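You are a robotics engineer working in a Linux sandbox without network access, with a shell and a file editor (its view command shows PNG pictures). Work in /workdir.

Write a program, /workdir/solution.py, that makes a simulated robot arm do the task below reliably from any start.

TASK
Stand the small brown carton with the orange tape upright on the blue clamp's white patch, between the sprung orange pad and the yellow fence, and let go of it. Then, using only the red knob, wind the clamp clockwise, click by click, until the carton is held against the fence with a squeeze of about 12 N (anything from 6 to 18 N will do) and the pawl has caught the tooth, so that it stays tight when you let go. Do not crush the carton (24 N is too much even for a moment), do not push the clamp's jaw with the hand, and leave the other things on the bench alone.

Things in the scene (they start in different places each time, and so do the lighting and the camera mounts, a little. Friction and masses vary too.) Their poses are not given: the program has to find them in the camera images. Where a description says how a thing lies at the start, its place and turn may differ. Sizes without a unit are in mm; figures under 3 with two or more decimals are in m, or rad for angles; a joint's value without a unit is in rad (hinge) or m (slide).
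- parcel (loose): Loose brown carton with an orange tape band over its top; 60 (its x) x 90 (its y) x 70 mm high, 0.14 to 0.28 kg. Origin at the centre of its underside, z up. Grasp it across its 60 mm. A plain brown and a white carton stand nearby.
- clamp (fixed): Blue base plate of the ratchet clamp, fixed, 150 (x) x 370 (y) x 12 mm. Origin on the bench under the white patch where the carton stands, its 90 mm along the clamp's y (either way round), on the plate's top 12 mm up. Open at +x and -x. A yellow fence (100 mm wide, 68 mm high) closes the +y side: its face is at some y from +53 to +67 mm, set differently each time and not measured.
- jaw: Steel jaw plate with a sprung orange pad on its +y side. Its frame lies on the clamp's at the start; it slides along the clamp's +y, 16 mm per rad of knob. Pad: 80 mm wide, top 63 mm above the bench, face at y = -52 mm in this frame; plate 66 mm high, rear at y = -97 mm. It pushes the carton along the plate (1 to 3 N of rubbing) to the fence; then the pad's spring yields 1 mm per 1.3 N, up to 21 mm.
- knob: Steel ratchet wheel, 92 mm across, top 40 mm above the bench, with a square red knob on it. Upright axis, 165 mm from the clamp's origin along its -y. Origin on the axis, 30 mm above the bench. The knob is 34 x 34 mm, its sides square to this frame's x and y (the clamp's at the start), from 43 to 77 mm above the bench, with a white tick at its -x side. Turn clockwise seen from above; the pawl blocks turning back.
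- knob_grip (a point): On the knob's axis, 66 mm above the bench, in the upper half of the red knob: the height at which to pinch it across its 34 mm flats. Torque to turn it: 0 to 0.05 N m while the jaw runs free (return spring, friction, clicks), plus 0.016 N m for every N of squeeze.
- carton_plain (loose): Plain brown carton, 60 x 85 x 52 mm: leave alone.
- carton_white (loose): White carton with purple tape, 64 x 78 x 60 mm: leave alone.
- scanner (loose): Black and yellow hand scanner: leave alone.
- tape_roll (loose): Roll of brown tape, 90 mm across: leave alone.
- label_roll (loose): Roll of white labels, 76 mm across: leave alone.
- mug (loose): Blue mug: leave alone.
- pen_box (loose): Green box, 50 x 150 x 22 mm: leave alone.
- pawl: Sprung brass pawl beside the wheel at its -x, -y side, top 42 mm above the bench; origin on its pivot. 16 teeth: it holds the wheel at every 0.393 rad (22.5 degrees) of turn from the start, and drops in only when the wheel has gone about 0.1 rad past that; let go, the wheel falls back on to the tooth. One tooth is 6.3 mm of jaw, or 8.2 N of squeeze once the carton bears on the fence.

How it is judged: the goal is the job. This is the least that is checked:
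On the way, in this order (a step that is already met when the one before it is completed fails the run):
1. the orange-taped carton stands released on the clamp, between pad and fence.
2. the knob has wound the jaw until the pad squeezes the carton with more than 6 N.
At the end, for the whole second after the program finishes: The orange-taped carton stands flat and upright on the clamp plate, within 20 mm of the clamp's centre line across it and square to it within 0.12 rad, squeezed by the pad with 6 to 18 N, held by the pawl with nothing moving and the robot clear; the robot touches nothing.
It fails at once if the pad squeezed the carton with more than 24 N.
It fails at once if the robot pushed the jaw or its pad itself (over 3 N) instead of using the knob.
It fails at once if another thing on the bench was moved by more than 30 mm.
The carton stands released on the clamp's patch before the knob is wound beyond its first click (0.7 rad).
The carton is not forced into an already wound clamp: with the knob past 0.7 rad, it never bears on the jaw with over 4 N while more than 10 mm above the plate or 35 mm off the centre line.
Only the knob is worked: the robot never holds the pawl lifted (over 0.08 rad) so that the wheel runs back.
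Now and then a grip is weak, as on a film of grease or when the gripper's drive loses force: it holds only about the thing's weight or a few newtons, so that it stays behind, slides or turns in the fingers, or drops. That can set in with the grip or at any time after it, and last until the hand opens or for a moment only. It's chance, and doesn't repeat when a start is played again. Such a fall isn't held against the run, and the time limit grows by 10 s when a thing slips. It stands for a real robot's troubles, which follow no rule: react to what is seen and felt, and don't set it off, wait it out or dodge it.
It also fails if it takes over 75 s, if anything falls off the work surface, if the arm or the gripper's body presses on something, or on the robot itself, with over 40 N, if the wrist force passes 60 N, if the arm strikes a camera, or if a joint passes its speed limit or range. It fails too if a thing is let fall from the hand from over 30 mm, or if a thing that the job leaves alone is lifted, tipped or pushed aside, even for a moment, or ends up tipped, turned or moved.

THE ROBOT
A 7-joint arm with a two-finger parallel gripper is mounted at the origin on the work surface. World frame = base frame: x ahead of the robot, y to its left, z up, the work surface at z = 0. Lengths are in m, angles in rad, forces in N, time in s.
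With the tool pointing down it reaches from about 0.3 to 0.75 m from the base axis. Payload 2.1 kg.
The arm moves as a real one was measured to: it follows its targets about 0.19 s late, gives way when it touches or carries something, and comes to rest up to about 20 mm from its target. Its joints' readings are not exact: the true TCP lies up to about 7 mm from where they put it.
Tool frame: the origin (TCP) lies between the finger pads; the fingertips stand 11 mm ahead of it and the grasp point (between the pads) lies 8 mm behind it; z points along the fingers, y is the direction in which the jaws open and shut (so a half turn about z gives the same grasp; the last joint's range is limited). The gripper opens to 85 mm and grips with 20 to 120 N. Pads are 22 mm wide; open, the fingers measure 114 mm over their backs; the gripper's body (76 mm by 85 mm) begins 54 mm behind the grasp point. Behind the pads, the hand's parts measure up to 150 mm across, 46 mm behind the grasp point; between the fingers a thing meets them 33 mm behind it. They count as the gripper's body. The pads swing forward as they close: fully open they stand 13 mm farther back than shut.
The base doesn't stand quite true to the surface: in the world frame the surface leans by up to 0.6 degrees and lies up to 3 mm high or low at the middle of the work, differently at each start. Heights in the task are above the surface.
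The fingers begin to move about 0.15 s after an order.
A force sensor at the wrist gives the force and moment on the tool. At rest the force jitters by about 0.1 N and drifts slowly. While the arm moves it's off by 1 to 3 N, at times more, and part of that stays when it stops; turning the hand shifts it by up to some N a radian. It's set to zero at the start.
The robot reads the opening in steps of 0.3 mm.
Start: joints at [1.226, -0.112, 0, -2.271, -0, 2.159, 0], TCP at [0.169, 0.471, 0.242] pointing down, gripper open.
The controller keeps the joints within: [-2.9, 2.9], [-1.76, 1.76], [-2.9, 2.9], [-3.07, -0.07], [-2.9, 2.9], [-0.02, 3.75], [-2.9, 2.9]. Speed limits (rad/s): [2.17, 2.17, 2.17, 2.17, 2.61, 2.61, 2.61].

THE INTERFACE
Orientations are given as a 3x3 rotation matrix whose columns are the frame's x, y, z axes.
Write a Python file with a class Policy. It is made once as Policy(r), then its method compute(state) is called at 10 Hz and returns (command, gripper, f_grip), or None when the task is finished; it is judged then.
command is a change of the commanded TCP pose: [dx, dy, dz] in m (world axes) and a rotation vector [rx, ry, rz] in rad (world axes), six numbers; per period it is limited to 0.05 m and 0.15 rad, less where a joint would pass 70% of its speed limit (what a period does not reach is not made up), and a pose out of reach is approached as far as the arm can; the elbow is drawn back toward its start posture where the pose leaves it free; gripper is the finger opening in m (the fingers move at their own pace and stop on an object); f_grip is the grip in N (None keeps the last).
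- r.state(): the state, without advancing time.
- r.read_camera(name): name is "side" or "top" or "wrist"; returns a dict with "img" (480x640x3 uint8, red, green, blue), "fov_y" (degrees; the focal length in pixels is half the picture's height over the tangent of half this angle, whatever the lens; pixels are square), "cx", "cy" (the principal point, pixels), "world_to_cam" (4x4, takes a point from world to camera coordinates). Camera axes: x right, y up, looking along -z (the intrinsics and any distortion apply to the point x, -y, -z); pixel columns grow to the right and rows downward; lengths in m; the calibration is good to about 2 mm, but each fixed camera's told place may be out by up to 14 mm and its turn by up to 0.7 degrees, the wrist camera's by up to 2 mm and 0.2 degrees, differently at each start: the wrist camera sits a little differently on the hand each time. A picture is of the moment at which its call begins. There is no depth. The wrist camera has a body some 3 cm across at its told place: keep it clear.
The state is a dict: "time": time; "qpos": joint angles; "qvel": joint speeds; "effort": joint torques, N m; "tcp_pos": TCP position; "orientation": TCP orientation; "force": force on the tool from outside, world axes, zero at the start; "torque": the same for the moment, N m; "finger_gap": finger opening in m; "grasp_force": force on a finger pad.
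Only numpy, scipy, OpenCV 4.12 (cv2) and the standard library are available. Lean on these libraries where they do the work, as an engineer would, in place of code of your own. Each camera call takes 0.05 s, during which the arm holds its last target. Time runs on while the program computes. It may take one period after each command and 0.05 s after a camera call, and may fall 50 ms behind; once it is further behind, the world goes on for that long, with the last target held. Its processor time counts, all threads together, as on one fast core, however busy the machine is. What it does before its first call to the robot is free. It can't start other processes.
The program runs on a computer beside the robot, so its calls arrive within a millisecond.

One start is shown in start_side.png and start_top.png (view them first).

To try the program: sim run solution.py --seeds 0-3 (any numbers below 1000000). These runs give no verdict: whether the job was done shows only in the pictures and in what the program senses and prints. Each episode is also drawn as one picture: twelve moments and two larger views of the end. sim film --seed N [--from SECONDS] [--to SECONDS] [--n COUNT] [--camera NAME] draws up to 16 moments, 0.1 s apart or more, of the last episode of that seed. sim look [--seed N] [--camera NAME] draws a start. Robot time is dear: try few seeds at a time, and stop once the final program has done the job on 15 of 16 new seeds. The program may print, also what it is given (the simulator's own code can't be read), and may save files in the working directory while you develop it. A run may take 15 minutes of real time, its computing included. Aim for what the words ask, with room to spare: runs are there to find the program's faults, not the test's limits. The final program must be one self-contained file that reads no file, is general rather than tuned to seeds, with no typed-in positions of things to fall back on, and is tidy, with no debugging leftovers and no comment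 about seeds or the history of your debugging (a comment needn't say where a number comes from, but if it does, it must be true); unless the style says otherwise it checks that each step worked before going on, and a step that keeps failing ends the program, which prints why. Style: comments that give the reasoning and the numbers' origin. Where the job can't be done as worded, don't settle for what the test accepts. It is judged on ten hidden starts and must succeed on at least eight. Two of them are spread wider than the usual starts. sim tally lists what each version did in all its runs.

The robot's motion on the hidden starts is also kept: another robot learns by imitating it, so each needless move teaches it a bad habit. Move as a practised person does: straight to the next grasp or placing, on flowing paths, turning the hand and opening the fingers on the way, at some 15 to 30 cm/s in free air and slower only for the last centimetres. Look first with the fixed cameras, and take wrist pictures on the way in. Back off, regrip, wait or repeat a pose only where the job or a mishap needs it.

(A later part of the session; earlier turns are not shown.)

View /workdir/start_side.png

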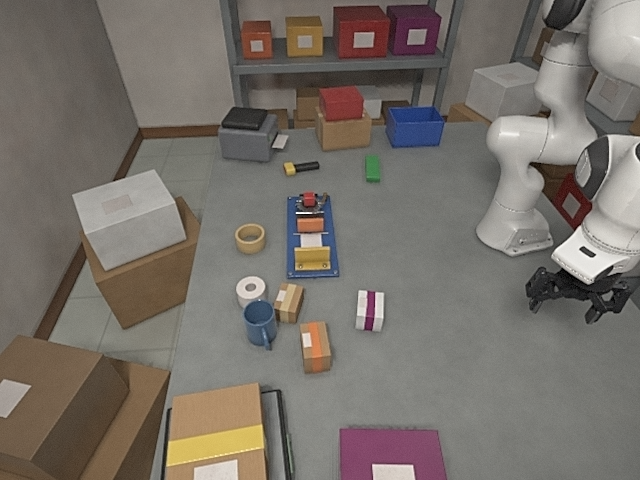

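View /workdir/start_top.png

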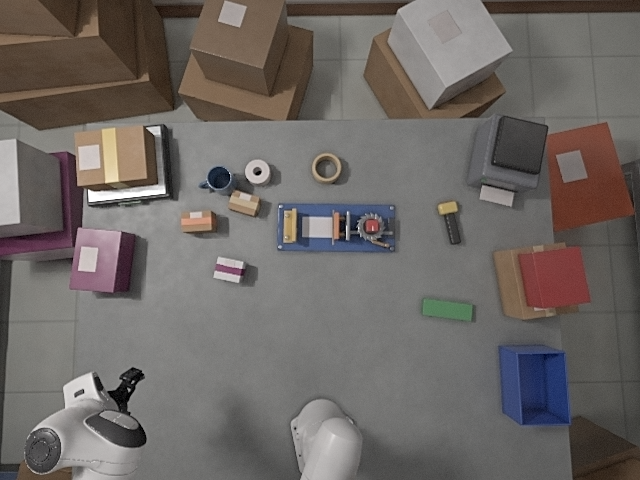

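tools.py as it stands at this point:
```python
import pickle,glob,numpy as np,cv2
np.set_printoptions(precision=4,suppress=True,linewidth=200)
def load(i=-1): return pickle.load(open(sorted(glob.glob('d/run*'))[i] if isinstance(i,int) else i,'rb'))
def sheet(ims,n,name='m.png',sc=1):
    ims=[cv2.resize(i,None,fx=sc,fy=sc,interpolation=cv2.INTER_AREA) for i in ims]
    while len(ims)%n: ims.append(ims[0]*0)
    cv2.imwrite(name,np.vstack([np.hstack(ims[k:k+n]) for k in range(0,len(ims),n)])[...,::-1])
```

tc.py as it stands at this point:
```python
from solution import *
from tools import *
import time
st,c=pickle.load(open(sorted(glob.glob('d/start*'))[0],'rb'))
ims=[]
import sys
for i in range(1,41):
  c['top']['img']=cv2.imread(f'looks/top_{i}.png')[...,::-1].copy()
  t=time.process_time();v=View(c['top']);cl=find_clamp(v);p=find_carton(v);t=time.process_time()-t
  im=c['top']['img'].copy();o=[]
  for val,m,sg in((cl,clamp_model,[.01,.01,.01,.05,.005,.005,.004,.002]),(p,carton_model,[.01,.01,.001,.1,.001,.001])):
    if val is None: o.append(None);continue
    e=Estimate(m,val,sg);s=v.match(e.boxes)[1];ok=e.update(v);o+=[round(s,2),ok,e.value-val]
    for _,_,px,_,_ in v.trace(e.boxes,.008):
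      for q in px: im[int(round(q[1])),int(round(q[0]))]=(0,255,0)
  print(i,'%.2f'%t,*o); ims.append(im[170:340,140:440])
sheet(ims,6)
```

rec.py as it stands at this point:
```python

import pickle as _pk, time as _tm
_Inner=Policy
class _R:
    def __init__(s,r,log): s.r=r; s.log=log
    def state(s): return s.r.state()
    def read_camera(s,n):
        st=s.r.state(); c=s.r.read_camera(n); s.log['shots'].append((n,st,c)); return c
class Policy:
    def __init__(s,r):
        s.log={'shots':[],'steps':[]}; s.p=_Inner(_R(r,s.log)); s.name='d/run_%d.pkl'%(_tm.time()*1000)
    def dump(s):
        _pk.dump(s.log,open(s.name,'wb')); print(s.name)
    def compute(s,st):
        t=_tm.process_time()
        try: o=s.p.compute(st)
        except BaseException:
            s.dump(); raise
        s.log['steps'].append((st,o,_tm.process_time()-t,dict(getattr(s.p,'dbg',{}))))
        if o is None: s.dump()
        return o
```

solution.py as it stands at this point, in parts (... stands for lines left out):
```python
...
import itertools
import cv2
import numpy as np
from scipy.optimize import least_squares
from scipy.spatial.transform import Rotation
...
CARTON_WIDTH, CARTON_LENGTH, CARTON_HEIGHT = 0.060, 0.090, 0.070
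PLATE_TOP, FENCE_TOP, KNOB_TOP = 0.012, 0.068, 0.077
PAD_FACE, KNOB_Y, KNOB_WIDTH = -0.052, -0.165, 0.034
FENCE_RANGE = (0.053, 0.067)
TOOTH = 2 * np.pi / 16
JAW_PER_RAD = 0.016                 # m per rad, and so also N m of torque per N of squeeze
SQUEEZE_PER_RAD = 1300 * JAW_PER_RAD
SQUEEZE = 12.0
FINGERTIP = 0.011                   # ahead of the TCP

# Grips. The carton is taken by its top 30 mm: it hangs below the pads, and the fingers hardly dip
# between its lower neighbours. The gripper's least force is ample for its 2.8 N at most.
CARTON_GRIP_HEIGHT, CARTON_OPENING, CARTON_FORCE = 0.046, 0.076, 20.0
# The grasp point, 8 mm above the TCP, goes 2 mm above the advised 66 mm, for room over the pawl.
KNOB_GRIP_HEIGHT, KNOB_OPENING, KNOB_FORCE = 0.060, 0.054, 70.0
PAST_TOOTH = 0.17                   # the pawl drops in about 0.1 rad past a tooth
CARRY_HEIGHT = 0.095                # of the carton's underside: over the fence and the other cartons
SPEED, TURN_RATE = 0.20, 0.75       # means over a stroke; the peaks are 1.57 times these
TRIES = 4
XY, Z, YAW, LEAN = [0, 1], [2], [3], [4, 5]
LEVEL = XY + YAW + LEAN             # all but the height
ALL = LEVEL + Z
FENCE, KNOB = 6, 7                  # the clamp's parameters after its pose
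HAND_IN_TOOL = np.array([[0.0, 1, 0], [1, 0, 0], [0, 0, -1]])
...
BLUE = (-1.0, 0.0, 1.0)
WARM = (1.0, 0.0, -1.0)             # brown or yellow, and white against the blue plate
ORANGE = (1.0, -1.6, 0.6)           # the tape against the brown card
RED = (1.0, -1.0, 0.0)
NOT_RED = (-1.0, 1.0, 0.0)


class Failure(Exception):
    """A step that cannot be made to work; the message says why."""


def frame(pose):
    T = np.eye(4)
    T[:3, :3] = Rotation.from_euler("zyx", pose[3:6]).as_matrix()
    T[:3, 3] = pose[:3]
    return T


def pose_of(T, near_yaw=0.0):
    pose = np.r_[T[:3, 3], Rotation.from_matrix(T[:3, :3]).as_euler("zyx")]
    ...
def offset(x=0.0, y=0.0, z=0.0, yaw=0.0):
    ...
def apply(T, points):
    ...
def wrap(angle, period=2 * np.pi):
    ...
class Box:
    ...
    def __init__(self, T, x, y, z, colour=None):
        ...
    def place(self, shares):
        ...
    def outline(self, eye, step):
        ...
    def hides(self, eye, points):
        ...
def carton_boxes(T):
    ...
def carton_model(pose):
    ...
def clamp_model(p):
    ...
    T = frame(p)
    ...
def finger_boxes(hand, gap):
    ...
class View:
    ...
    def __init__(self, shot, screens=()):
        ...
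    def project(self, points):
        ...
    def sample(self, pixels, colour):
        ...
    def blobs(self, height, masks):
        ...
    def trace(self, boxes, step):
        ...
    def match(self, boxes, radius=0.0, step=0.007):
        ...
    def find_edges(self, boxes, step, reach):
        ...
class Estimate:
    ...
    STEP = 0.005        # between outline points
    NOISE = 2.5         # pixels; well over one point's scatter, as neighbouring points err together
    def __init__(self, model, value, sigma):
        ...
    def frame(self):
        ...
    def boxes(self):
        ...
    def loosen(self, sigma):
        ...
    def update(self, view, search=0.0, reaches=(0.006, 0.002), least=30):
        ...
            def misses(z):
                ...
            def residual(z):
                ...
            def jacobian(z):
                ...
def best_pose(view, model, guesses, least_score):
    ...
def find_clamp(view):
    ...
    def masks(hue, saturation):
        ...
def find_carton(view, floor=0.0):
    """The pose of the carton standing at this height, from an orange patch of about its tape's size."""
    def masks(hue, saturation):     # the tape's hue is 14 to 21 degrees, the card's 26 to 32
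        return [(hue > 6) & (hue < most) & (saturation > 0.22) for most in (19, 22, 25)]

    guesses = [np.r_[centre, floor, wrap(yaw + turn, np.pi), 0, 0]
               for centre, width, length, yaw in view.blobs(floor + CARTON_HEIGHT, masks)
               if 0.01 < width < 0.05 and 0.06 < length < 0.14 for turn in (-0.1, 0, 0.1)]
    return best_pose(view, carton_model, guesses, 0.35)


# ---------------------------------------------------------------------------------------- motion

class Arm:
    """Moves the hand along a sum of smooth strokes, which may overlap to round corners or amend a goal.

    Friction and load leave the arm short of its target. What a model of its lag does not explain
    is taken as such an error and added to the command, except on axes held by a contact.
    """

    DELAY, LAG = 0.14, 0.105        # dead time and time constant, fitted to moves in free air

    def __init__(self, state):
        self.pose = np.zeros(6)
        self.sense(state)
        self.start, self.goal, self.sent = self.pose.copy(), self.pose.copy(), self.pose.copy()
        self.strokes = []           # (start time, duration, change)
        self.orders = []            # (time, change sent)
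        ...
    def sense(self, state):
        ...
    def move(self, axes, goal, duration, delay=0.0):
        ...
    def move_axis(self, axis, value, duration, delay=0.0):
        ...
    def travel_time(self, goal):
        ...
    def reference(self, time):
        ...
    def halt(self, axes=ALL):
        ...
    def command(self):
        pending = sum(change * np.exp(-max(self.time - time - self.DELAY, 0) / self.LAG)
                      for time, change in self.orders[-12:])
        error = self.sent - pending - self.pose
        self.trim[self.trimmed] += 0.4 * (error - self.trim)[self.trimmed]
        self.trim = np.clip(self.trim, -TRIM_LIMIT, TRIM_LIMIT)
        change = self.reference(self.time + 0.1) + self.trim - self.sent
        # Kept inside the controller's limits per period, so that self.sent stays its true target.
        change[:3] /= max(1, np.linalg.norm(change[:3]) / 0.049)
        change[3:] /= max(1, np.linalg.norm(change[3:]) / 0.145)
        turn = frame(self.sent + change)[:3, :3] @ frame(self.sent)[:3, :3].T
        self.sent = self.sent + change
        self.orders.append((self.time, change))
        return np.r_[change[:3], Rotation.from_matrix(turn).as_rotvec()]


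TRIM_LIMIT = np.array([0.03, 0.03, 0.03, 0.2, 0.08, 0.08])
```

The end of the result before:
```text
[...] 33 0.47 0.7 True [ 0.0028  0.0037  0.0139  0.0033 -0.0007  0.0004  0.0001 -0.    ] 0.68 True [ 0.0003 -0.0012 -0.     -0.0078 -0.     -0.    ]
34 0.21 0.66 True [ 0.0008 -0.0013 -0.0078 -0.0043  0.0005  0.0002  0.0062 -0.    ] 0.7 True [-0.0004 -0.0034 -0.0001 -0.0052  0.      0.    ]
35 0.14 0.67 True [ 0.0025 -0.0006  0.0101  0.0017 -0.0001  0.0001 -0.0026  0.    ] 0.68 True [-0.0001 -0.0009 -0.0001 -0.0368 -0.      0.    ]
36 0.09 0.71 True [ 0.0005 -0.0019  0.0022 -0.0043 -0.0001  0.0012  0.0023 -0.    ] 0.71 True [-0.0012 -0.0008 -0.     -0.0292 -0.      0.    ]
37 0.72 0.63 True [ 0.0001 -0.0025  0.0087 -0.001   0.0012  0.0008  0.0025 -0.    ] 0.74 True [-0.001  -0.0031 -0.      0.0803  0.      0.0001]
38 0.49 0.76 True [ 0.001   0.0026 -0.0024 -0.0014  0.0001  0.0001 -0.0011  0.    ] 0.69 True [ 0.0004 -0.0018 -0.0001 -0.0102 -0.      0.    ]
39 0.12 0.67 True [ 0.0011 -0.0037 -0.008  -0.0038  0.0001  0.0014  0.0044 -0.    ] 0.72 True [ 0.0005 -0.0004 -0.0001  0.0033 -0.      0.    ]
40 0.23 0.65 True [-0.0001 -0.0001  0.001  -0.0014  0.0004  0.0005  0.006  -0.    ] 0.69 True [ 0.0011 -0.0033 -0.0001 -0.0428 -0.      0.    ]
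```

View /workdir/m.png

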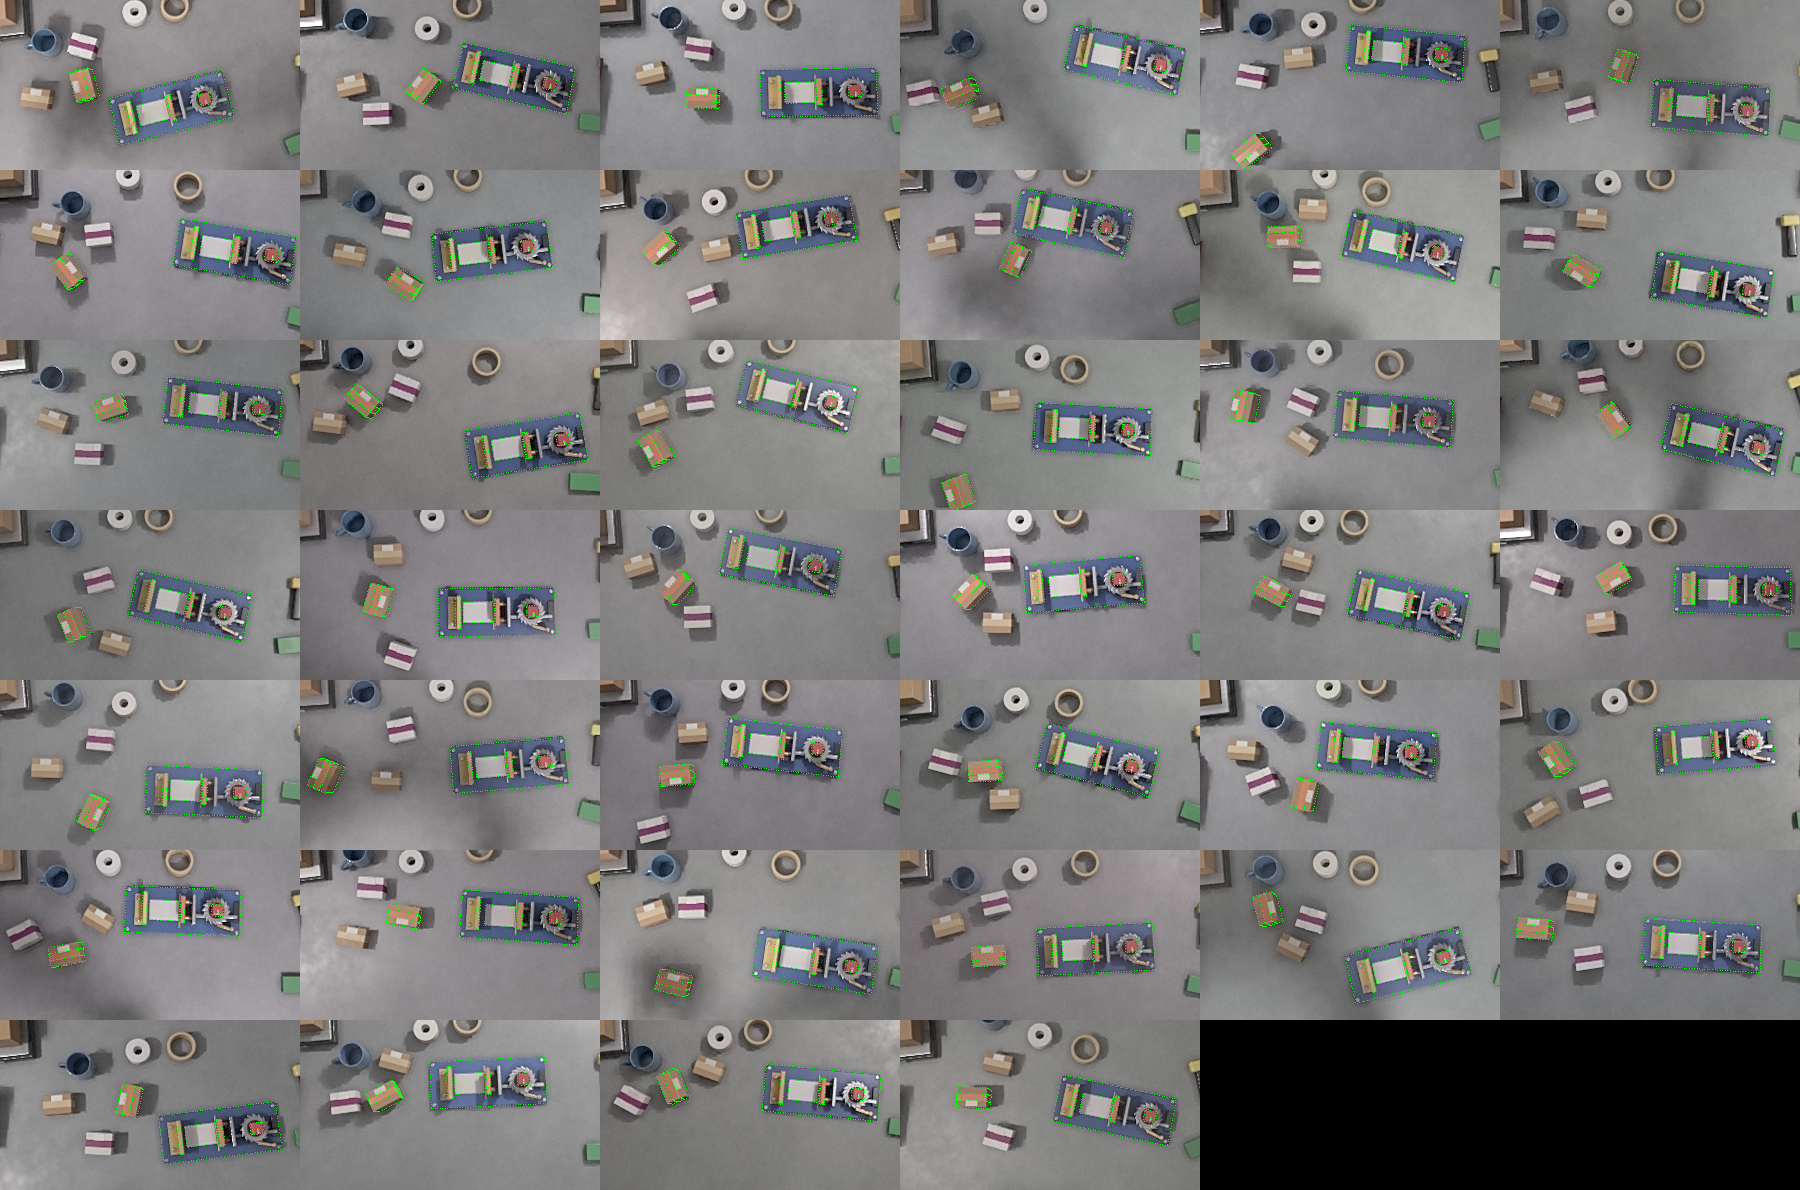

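```bash
cd /workdir; cat > mug.py <<'E'
from solution import *
from tools import *
st,c=pickle.load(open(sorted(glob.glob('d/start*'))[0],'rb'))
ims=[]
def plan(shot,T,z,r=.13,res=.001):
    v=View(shot);A=T@np.array([[res,0,-r],[0,-res,r],[0,0,z],[0,0,1]]);n=int(2*r/res)
    return cv2.warpPerspective(shot['img'],v.P@A,(n,n),flags=cv2.INTER_CUBIC|cv2.WARP_INVERSE_MAP)
side=c['side']['img'].copy()
v=View(c['side']);p=find_carton(v);print('side',p,find_carton(View(c['top'])))
cv2.imwrite('m2.png',cv2.resize(side[200:400,200:420,::-1],None,fx=4,fy=4,interpolation=cv2.INTER_CUBIC))
print(v.P)
for i in range(1,41):
  c['top']['img']=cv2.imread(f'looks/top_{i}.png')[...,::-1].copy()
  v=View(c['top']);e=Estimate(carton_model,find_carton(v),[.01,.01,.001,.1,.001,.001]);e.update(v)
  im=plan(c['top'],e.frame,.06)
  cv2.rectangle(im,(130-53,119),(130+53,141),(0,255,0));cv2.rectangle(im,(130-75,110),(130+75,150),(255,0,0));cv2.putText(im,str(i),(5,15),0,.5,(0,0,0));ims.append(im)
sheet(ims,8,sc=.9)
E
python3 mug.py
```

View /workdir/m.png

View /workdir/m2.png

```text
side [ 0.5341  0.2784  0.     -1.2813  0.      0.    ] [ 0.5263  0.3001  0.     -1.287   0.      0.    ]
[[-412.1158 -201.741  -210.1569  623.8386]
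 [   9.664    84.5068 -450.7215  292.7505]
 [  -0.0607   -0.748    -0.6609    1.2397]]
```

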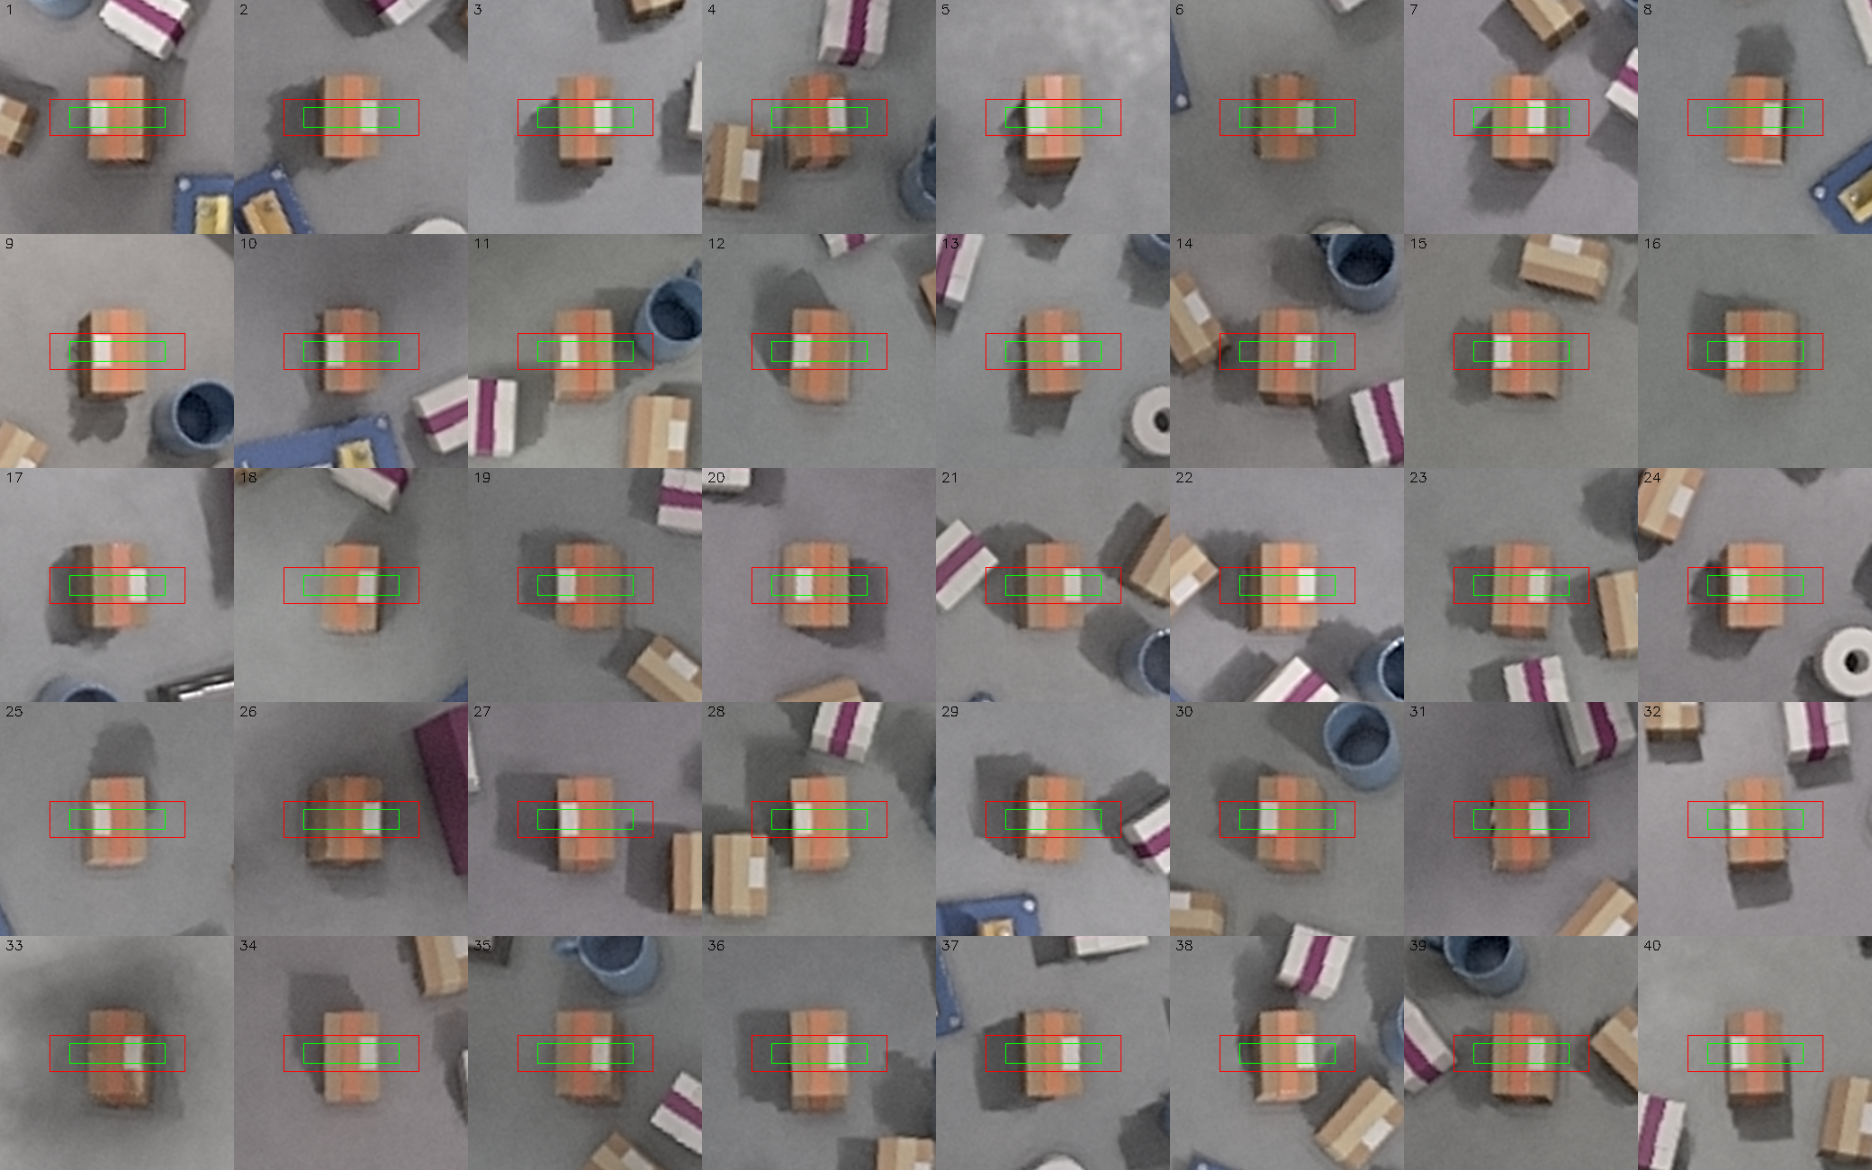

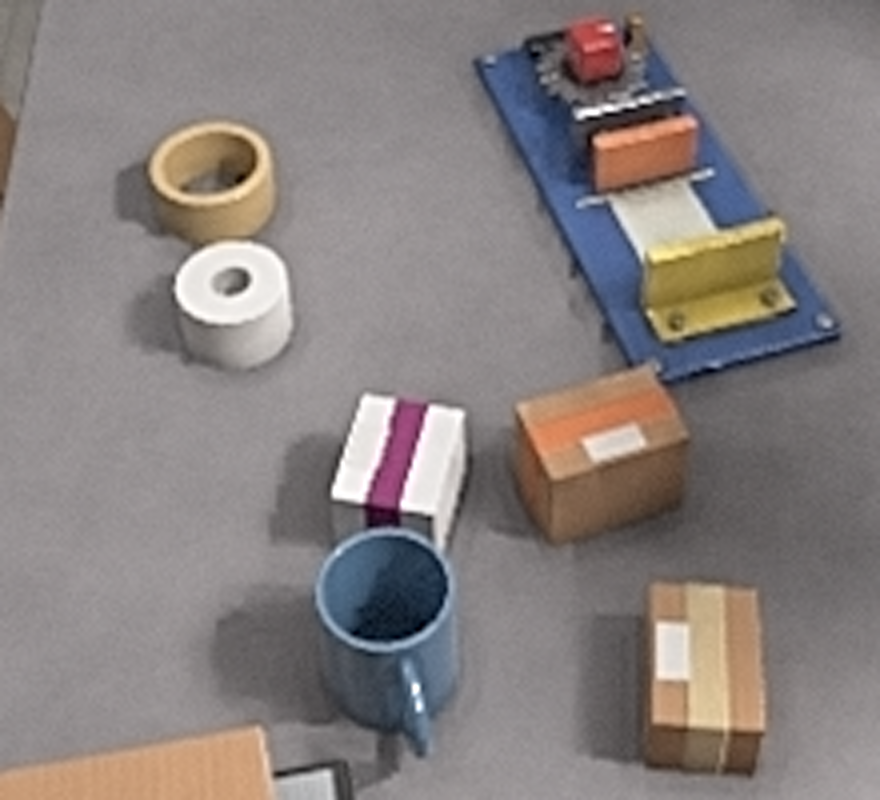

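```bash
cd /workdir; python3 - <<'E'
s=open('solution.py').read()
s=s[:s.index("\n\nTRIM_LIMIT = ")]
s=s.replace("np.clip(self.trim, -TRIM_LIMIT, TRIM_LIMIT)","np.clip(self.trim, -self.MOST_TRIM, self.MOST_TRIM)")
s=s.replace("fitted to moves in free air\n","fitted to moves in free air\n    MOST_TRIM = np.array([0.03, 0.03, 0.03, 0.2, 0.08, 0.08])\n")
s=s.replace('''class Failure(Exception):
    """A step that cannot be made to work; the message says why."""
''','''class Failure(Exception):
    """The job cannot go on; the message says why."""


class Mishap(Exception):
    """A step went wrong in a way that another try may mend."""
''')
s=s.replace('''

# ---------------------------------------------------------------------------------------- motion''','''

def find_mug(view):
    """Where the mug stands, or None. It is the one neighbour taller than the carton."""
    def masks(hue, saturation):     # the opening takes the handle off
        blue = ((hue > 190) & (hue < 230) & (saturation > 0.15)).astype(np.uint8)
        return [cv2.morphologyEx(cv2.morphologyEx(blue, cv2.MORPH_CLOSE, np.ones((5, 5))), cv2.MORPH_OPEN,
                                 cv2.getStructuringElement(cv2.MORPH_ELLIPSE, (19, 19)))]

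    return [centre for centre, width, length, _ in view.blobs(MUG_HEIGHT / 2, masks) if width > 0.06 and length < 0.14]


# ---------------------------------------------------------------------------------------- motion''').replace('def find_mug(view):\n    """Where the mug stands, or None. It is','def find_mugs(view):\n    """The centres of blue patches of the mug\'s size. The mug is')
s=s.replace("FINGERTIP = 0.011                   # ahead of the TCP\n","FINGERTIP = 0.011                   # ahead of the TCP\nMUG_RADIUS, MUG_HEIGHT = 0.042, 0.095       # estimated from the fixed cameras' pictures\n")
s+='''

# ------------------------------------------------------------------------------------------ task

class Policy:
    """The job is written as generators: each yield lets one control period pass."""

    # How far a fixed thing may seem to move between wrist pictures, as the joint readings' errors change.
    DRIFT = (0.002, 0.002, 0.0015, 0.006, 0.002, 0.002)

    def __init__(self, r):
        self.robot = r
        self.arm = Arm(r.state())
        self.opening, self.grip_force = 0.085, CARTON_FORCE
        self.steps = self.job()

    def compute(self, state):
        self.sense(state)
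        try:
            next(self.steps)
        except StopIteration:
            return None
        except Failure as why:
            print(f"Stopped at {self.arm.time:.1f} s: {why}")
            return None
        return self.arm.command(), self.opening, self.grip_force

    def sense(self, state):
        self.arm.sense(state)
        self.gap, self.pad_force = state["finger_gap"], state["grasp_force"]
        self.push_up, self.twist = state["force"][2], state["torque"][2]

    def look(self, camera="wrist"):
        self.sense(self.robot.state())
        self.hand_in_picture = self.arm.frame
        view = View(self.robot.read_camera(camera), finger_boxes(self.arm.frame, self.gap))
        self.sense(self.robot.state())
        return view

    def wait(self, seconds, until=lambda: False):
        """Let time pass until the condition holds; returns whether it does."""
        end = self.arm.time + seconds
        while not until() and self.arm.time < end - 0.01:
            yield
        return until()

    def job(self):
        self.survey()
        yield from self.persist(self.load_carton, self.find_carton_again)
        yield from self.persist(self.wind_clamp, self.find_knob_again)

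    def persist(self, step, recover):
        for tries_left in reversed(range(TRIES)):
            try:
                return (yield from step())
            except Mishap as what:
                print(f"At {self.arm.time:.1f} s: {what}")
                if not tries_left:
                    raise Failure(f"{what}, and {TRIES} tries are used up") from what
            yield from recover()

    # Seeing

    def survey(self):
        """Find the clamp, the carton and the mug from above, or from the side if that fails."""
        for camera in ("top", "side"):
            view = self.look(camera)
            clamp, carton = find_clamp(view), find_carton(view)
            if clamp is not None and carton is not None:
                break
        else:
            raise Failure(f"the fixed cameras do not show the {'clamp' if clamp is None else 'carton'}")
        self.clamp = Estimate(clamp_model, clamp, (0.015, 0.015, 0.005, 0.03, 0.008, 0.008, 0.005, 0.005))
        self.adopt_carton(carton, view)
        self.surveyed = self.carton.value[XY].copy()
        self.mugs = find_mugs(view)

    def adopt_carton(self, pose, view):
        """Start a new estimate of the carton, as loose as a fixed camera's told place."""
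        sharpened = Estimate(carton_model, pose, (0.005, 0.005, 0.001, 0.1, 0.001, 0.001))
        sharpened.update(view)
        self.carton = Estimate(carton_model, sharpened.value, (0.02, 0.02, 0.006, 0.06, 0.008, 0.008))

    def see(self, thing, view, search):
        """Refine a fixed thing's estimate. The first fit searches for it and needs a good part of it in sight."""
        if not thing.fits:
            return thing.update(view, search, least=55)
        thing.loosen(self.DRIFT)
        return thing.update(view)

    def see_clamp(self, view, carton_frame):
        view.screens.append(carton_boxes(carton_frame)[0])
        return self.see(self.clamp, view, 0.02)

    def see_held(self, view):
        """Follow the carton in the fingers, where a weak grip may let it slide or swing."""
        if self.gap < CARTON_WIDTH - 0.008:
            raise Mishap("the carton slipped out of the fingers")
        self.held.loosen((0.0005, 0.001, 0.002, 0.003, 0.002, 0.015))
        if self.held.update(view):
            return
        guesses = [pose_of(frame([0, 0, -slide, 0, 0, swing]) @ self.held.frame)
                   for slide in np.arange(0, 0.031, 0.006) for swing in (-0.3, -0.15, 0, 0.15, 0.3)]
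        best = max(guesses, key=lambda guess: view.match(self.held.model(guess))[1])
        moved = Estimate(self.held.model, best, (0.002, 0.006, 0.006, 0.02, 0.01, 0.1))
        if moved.update(view):
            self.held = moved

    # Moving

    def hand_pose(self, T):
        return pose_of(T, self.arm.goal[3])

    def close_in(self, goal, watch, gate, tolerance, what, delay=0.0):
        """Travel to above goal(), which watch() keeps up to date and confirms, sinking toward the gate height over it.

        Returns as soon as the hand is near the gate and lined up (across, along, yaw) to go on down.
        """
        arm, target = self.arm, goal()
        duration = arm.travel_time(target)
        arrival = arm.time + delay + duration
        arm.move(LEVEL, target, duration, delay)
        sink = min(duration, 0.4 + 8 * abs(arm.goal[2] - target[2] - gate)) + 0.3
        arm.move_axis(Z, target[2] + gate, sink, arrival + 0.4 - sink - arm.time)
        while arm.time < arrival + 3.0:
            yield
            confirmed = watch()
            target, left = goal(), max(arrival - arm.time, 0.35)
            arm.move(LEVEL, target, left)
            arm.move_axis(Z, target[2] + gate, left)
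            miss = pose_of(np.linalg.inv(frame(target)) @ arm.frame)
            if confirmed and (abs(miss[[0, 1, 3]]) < tolerance).all() and miss[2] < gate + 0.03:
                return
        raise Mishap(f"could not {'line up with' if confirmed else 'see'} {what}")

    def straddle(self, goal, watch, what):
        """Lower the open fingers round a thing, feeling for anything in their way."""
        arm, unloaded = self.arm, self.push_up
        duration = 0.35 + 6 * (arm.pose[2] - goal()[2])
        end = arm.time + duration
        arm.move(Z, goal(), duration)
        while arm.time < end + 1.0:
            yield
            if self.push_up - unloaded > 8:
                raise Mishap(f"the fingers met something above {what}")
            if arm.time < end - 0.2:
                watch()
                arm.move(ALL, goal(), 0.35)
            elif arm.pose[2] - arm.goal[2] < 0.005:     # the rest is covered before the fingers start
                return
        raise Mishap(f"the hand did not get down to {what}")

    def grip(self, width, force, what):
        self.opening, self.grip_force = 0.0, force
        yield from self.wait(1.5, lambda: self.gap < width + 0.005)
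        self.arm.trimmed = []
        yield from self.wait(0.6, lambda: self.pad_force > 0.6 * force or self.gap < width - 0.005)
        if abs(self.gap - width) > 0.004:
            raise Mishap(f"the fingers closed to {1000 * self.gap:.0f} mm on {what}")

    def let_go(self, opening):
        self.opening = opening
        if not (yield from self.wait(1.5, lambda: self.gap > opening - 0.008)):
            raise Failure("the fingers do not open")
        self.arm.trimmed = ALL

    # The carton

    def carton_grasp(self):
        """The grasp as a frame on the carton."""
        # Of the two ways round, take the one that turns the hand least, here and then to the clamp.
        # The last joint stands at about bearing - yaw - pi/2 and must stay inside its 2.9 rad.
        bearing = np.arctan2(self.carton.value[1], self.carton.value[0])
        turn = min((turn for turn in np.pi * np.arange(-2, 3)
                    if abs(bearing - self.carton.value[3] - turn - np.pi / 2) < 2.65),
                   key=lambda turn: sum(abs(self.carton.value[3] + turn - yaw)
                                        for yaw in (self.arm.pose[3], self.clamp.value[3])))
        along, height = 0.0, CARTON_GRIP_HEIGHT
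        for mug in self.mugs:
            # The knuckles, 150 mm across and some 40 mm thick, come down to about the mug's rim.
            mug = apply(np.linalg.inv(self.carton.frame), np.r_[mug, 0])[:2]
            if np.linalg.norm(np.maximum(abs(mug) - (0.075, 0.02), 0)) < MUG_RADIUS + 0.005:
                along, height = -np.clip(mug[1], -0.015, 0.015), CARTON_GRIP_HEIGHT + 0.009
        return offset(y=along, z=height, yaw=turn)

    def carry_height(self):
        start, way = self.carton.value[XY], self.clamp.value[XY] - self.carton.value[XY]
        for mug in self.mugs:
            nearest = start + way * np.clip((mug - start) @ way / (way @ way + 1e-9), 0, 1)
            if np.linalg.norm(mug - nearest) < MUG_RADIUS + 0.07:   # the carton's corners reach out 54 mm
                return MUG_HEIGHT + 0.02
        return CARRY_HEIGHT

    def load_carton(self):
        if not self.carton_in_place():
            yield from self.pick_carton()
            yield from self.lift_carton()
            yield from self.place_carton()

    def pick_carton(self):
        arm, grasp = self.arm, self.carton_grasp()

        def goal():
            return self.hand_pose(self.carton.frame @ grasp)

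        def watch():
            if np.linalg.norm(arm.pose[XY] - self.carton.value[XY]) < 0.13:     # in the camera's field
                self.see(self.carton, self.look(), 0.04)
            return self.carton.fits >= 2

        self.opening = CARTON_OPENING
        gate = CARTON_HEIGHT + FINGERTIP + 0.005 - grasp[2, 3]
        yield from self.close_in(goal, watch, gate, (0.004, 0.008, 0.06), "the carton")
        yield from self.straddle(goal, watch, "the carton")
        if self.surveyed is not None:
            # The fixed camera is out by much the same for everything it saw.
            shift, self.surveyed = self.carton.value[XY] - self.surveyed, None
            self.clamp.value[XY] += shift
            self.mugs = [mug + shift for mug in self.mugs]
        yield from self.grip(CARTON_WIDTH, CARTON_FORCE, "the carton")
        held = pose_of(np.linalg.inv(arm.frame) @ self.carton.frame)
        held[[0, 3]] = 0    # the fingers have centred and squared it, and it is alike either way round
        held[4:] = 0
        self.held = Estimate(lambda pose: carton_boxes(self.hand_in_picture @ frame(pose)), held,
                             (0.002, 0.002, 0.002, 0.015, 0.015, 0.015))

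    def lift_carton(self):
        """Start the lift, and return once the carton is seen to come along."""
        arm, start, depth = self.arm, self.arm.pose.copy(), self.held.value[2]
        arm.trimmed = ALL
        arm.move_axis(Z, self.carry_height() - depth, 0.75)
        while arm.pose[2] < start[2] + 0.015:
            if arm.time > arm.strokes[-1][0] + 2.0:
                raise Failure("the carton does not come off the bench")
            yield
            self.see_held(self.look())
            if self.held.value[2] < depth - 0.007:
                # Only a new grip mends a weak one, so set the carton back before opening.
                arm.halt()
                arm.move_axis(Z, start[2] + depth - self.held.value[2], 0.4)
                yield from self.wait(0.6)
                raise Mishap("the carton slid in the fingers")

    def place_carton(self):
        arm = self.arm

        def goal():
            # Toward the middle of the slot, but wholly on the patch, which is 4 mm longer at each end.
            along = min((PAD_FACE + self.clamp.value[FENCE]) / 2, 0.003)
            return self.hand_pose(self.clamp.frame @ offset(y=along, z=PLATE_TOP) @ np.linalg.inv(self.held.frame))

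        def watch():
            view = self.look()
            self.see_held(view)
            if np.linalg.norm(arm.pose[XY] - self.clamp.value[XY]) < 0.2:
                self.see_clamp(view, self.hand_in_picture @ self.held.frame)
            return self.clamp.fits >= 2

        # The slot leaves at least 7 mm at each end of the carton.
        yield from self.close_in(goal, watch, FENCE_TOP + 0.008 - PLATE_TOP, (0.006, 0.004, 0.04), "the clamp", 0.05)
        # Aim a little into the plate, so that the slow end of the stroke is felt to land.
        hanging, end, press = self.push_up, arm.time + 0.95, 0.003
        arm.move_axis(Z, goal()[2] - press, end - arm.time)
        while self.push_up - hanging < 4:
            if arm.time < end - 0.2:
                watch()
                arm.move(ALL, goal() - press * np.eye(6)[2], 0.35)
            elif arm.pose[2] < goal()[2] - 0.006 or arm.time > end + 1.0:
                break       # it is down, but slides in the fingers instead of bearing on them
            elif arm.time > end:
                arm.move_axis(Z, arm.goal[2] - 0.002, 0.2)
            yield
        arm.halt()
        arm.trimmed = []
        if arm.pose[2] > goal()[2] + 0.015:
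            raise Mishap("the carton landed on the pad or the fence")
        landed = pose_of(arm.frame @ self.held.frame)
        yield from self.let_go(CARTON_OPENING)
        arm.move_axis(Z, self.clamp.value[2] + PLATE_TOP + CARTON_HEIGHT + FINGERTIP + 0.007, 0.5)
        self.carton = Estimate(carton_model, landed, (0.003, 0.003, 0.003, 0.03, 0.01, 0.01))
        yield
        view = self.look()
        self.carton.update(view, 0.008)
        self.see_clamp(view, self.carton.frame)
        if not self.carton_in_place():
            raise Mishap("the carton does not stand square on the patch")

    def carton_in_place(self):
        """Whether the wrist camera has seen it upright on the patch, well inside the 20 mm and 0.12 rad allowed."""
        x, y, z, yaw, *lean = pose_of(np.linalg.inv(self.clamp.frame) @ self.carton.frame)
        return (self.carton.fits and self.clamp.fits and abs(x) < 0.012 and abs(y) < 0.022
                and abs(z - PLATE_TOP) < 0.006 and abs(wrap(yaw, np.pi)) < 0.08 and np.hypot(*lean) < 0.06)

    def find_carton_again(self):
        raise Failure("todo")
        yield

    # The knob

    def knob_angle(self):
        """The knob's turn from its start, as the hand that holds it tells."""
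        return self.unwound_yaw - self.arm.pose[3]

    def wind_clamp(self):
        yield from self.take_knob()
        tooth = yield from self.turn_knob()
        yield from self.leave_knob(tooth)

    def take_knob(self):
        arm = self.arm

        def goal():
            return self.hand_pose(self.clamp.frame @ offset(y=KNOB_Y, z=KNOB_GRIP_HEIGHT, yaw=-self.clamp.value[KNOB]))

        def watch():
            if np.linalg.norm(arm.pose[XY] - self.carton.value[XY]) > CARTON_LENGTH / 2:
                self.opening = KNOB_OPENING
            return self.see_clamp(self.look(), self.carton.frame)

        gate = KNOB_TOP + FINGERTIP + 0.003 - KNOB_GRIP_HEIGHT
        yield from self.close_in(goal, watch, gate, (0.005, 0.006, 0.06), "the knob")
        yield from self.straddle(goal, watch, "the knob")
        self.idle_twist, self.unwound_yaw = self.twist, self.clamp.value[3]
        yield from self.grip(KNOB_WIDTH, KNOB_FORCE, "the knob")

    def turn_knob(self):
        arm = self.arm
        arm.trimmed = YAW
        touch = (self.clamp.value[FENCE] - PAD_FACE - CARTON_LENGTH) / JAW_PER_RAD
        tooth = round((touch + SQUEEZE / SQUEEZE_PER_RAD) / TOOTH)
        print("fence", self.clamp.value[FENCE], "touch", touch, "tooth", tooth, "N", (tooth * TOOTH - touch) * SQUEEZE_PER_RAD)
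        top = tooth * TOOTH + PAST_TOOTH
        duration = top / 0.6
        arm.move_axis(YAW, self.unwound_yaw - top, duration)
        yield from self.wait(duration + 0.5, lambda: self.twist - self.idle_twist > 0.38)
        arm.halt()
        arm.trimmed = []
        arm.move_axis(YAW, self.unwound_yaw - tooth * TOOTH + 0.06, 0.8)
        yield from self.wait(1.2)
        return tooth

    def leave_knob(self, tooth):
        yield from self.let_go(KNOB_OPENING)
        self.look()
        self.arm.move_axis(Z, self.arm.goal[2] + 0.06, 0.6)
        yield from self.wait(0.8)
        self.look()

    def find_knob_again(self):
        raise Failure("todo")
        yield
'''
open('solution.py','w').write(s)
E
cat > rec.py <<'E'

import pickle as _pk, time as _tm
_Inner=Policy
class _R:
    def __init__(s,r,log): s.r=r; s.log=log
    def state(s): return s.r.state()
    def read_camera(s,n):
        st=s.r.state(); c=s.r.read_camera(n); s.log['shots'].append((n,st,c)); return c
_LOG={'shots':[],'steps':[],'fits':[]}
_upd=Estimate.update
def _update(self,view,*a,**k):
    ok=_upd(self,view,*a,**k)
    name='clamp' if len(self.value)==8 else 'carton' if self.model is carton_model else 'held'
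    _LOG['fits'].append((len(_LOG['shots'])-1,name,ok,self.value.copy(),np.sqrt(np.diag(self.covariance)),[(b.T,b.lo,b.hi,b.colour) for b in self.boxes]))
    return ok
Estimate.update=_update
class Policy:
    def __init__(s,r):
        for v in _LOG.values(): v.clear()
        s.log=_LOG; s.p=_Inner(_R(r,s.log)); s.name='d/run_%d.pkl'%(_tm.time()*1000)
    def dump(s):
        _pk.dump(s.log,open(s.name,'wb')); print(s.name)
    def compute(s,st):
        t=_tm.process_time()
        try: o=s.p.compute(st)
        except BaseException:
            s.dump(); raise
        g=s.p.steps; n=[]
        while g is not None and getattr(g,'gi_frame',None): n.append(g.gi_code.co_name); g=g.gi_yieldfrom
        a=s.p.arm
        d=dict(ph='/'.join(n[3:]),goal=a.goal.copy(),trim=a.trim.copy(),pose=a.pose.copy(),ref=a.reference(a.time-.195),uy=getattr(s.p,'unwound_yaw',None),it=getattr(s.p,'idle_twist',None))
        s.log['steps'].append((st,o,_tm.process_time()-t,d))
        if o is None: s.dump()
        return o
E
cat > show.py <<'E'
from tools import *
from solution import *
import sys
k=sys.argv[1]; L=load(int(k) if len(k)<5 else k); what=sys.argv[2]
t0,t1=(float(sys.argv[3]),float(sys.argv[4])) if len(sys.argv)>3 else (0,99)
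f=lambda v,s=1000,w=6,d=1:' '.join(f'{x*s:{w}.{d}f}' for x in v)
if 's' in what:
  for s,o,t,d in L['steps']:
    if t0<=s['time']<=t1: print('%5.2f %-22s'%(s['time'],d['ph'][:22]),f(d['pose'][:3]),'%6.3f'%d['pose'][3],'|e',f((d['pose']-d['ref'])[:4],w=5),'|tr',f(d['trim'][:4],w=4,d=0),'|F',f(s['force'],1,5),'Tz %6.3f gap %.1f gf %4.1f'%(s['torque'][2],s['finger_gap']*1000,s['grasp_force']),'th %.3f'%(d['uy']-pose_of(np.block([[s['orientation']@HAND_IN_TOOL,np.zeros((3,1))],[np.zeros((1,3)),1]]),d['pose'][3])[3]) if d['uy'] is not None else '','c%d'%(t*1000))
if 'f' in what:
  for i,n,ok,v,sg,b in L['fits']:
    if t0<=L['shots'][i][1]['time']<=t1: print(i,'%.2f'%L['shots'][i][1]['time'],n,ok,f(v,w=7),'|',f(sg,w=4))
if 'p' in what:
  ims=[]
  for i,(n,s,c) in enumerate(L['shots']):
    if not t0<=s['time']<=t1: continue
    im=c['img'].copy(); v=View(c)
    for j,nm,ok,val,sg,bs in L['fits']:
      if j!=i: continue
      B=[Box(T,*(np.c_[lo,hi]*1000),col) for T,lo,hi,col in bs]
      for _,_,px,_,_ in v.trace(B,.003):
        for q in px: cv2.circle(im,tuple(np.round(q).astype(int)),1,(0,255,0) if ok else (255,0,0),-1)
    cv2.putText(im,'%d %.2f'%(i,s['time']),(5,30),0,1,(255,255,0),2); ims.append(im)
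  if len(ims)>20: ims=[ims[int(round(j))] for j in np.linspace(0,len(ims)-1,20)]
  sheet(ims,5 if len(ims)>9 else 3,sc=.6 if len(ims)>9 else 1)
E
cat solution.py rec.py > t.py; sim run t.py --seeds 1; python3 show.py -1 sfp
```

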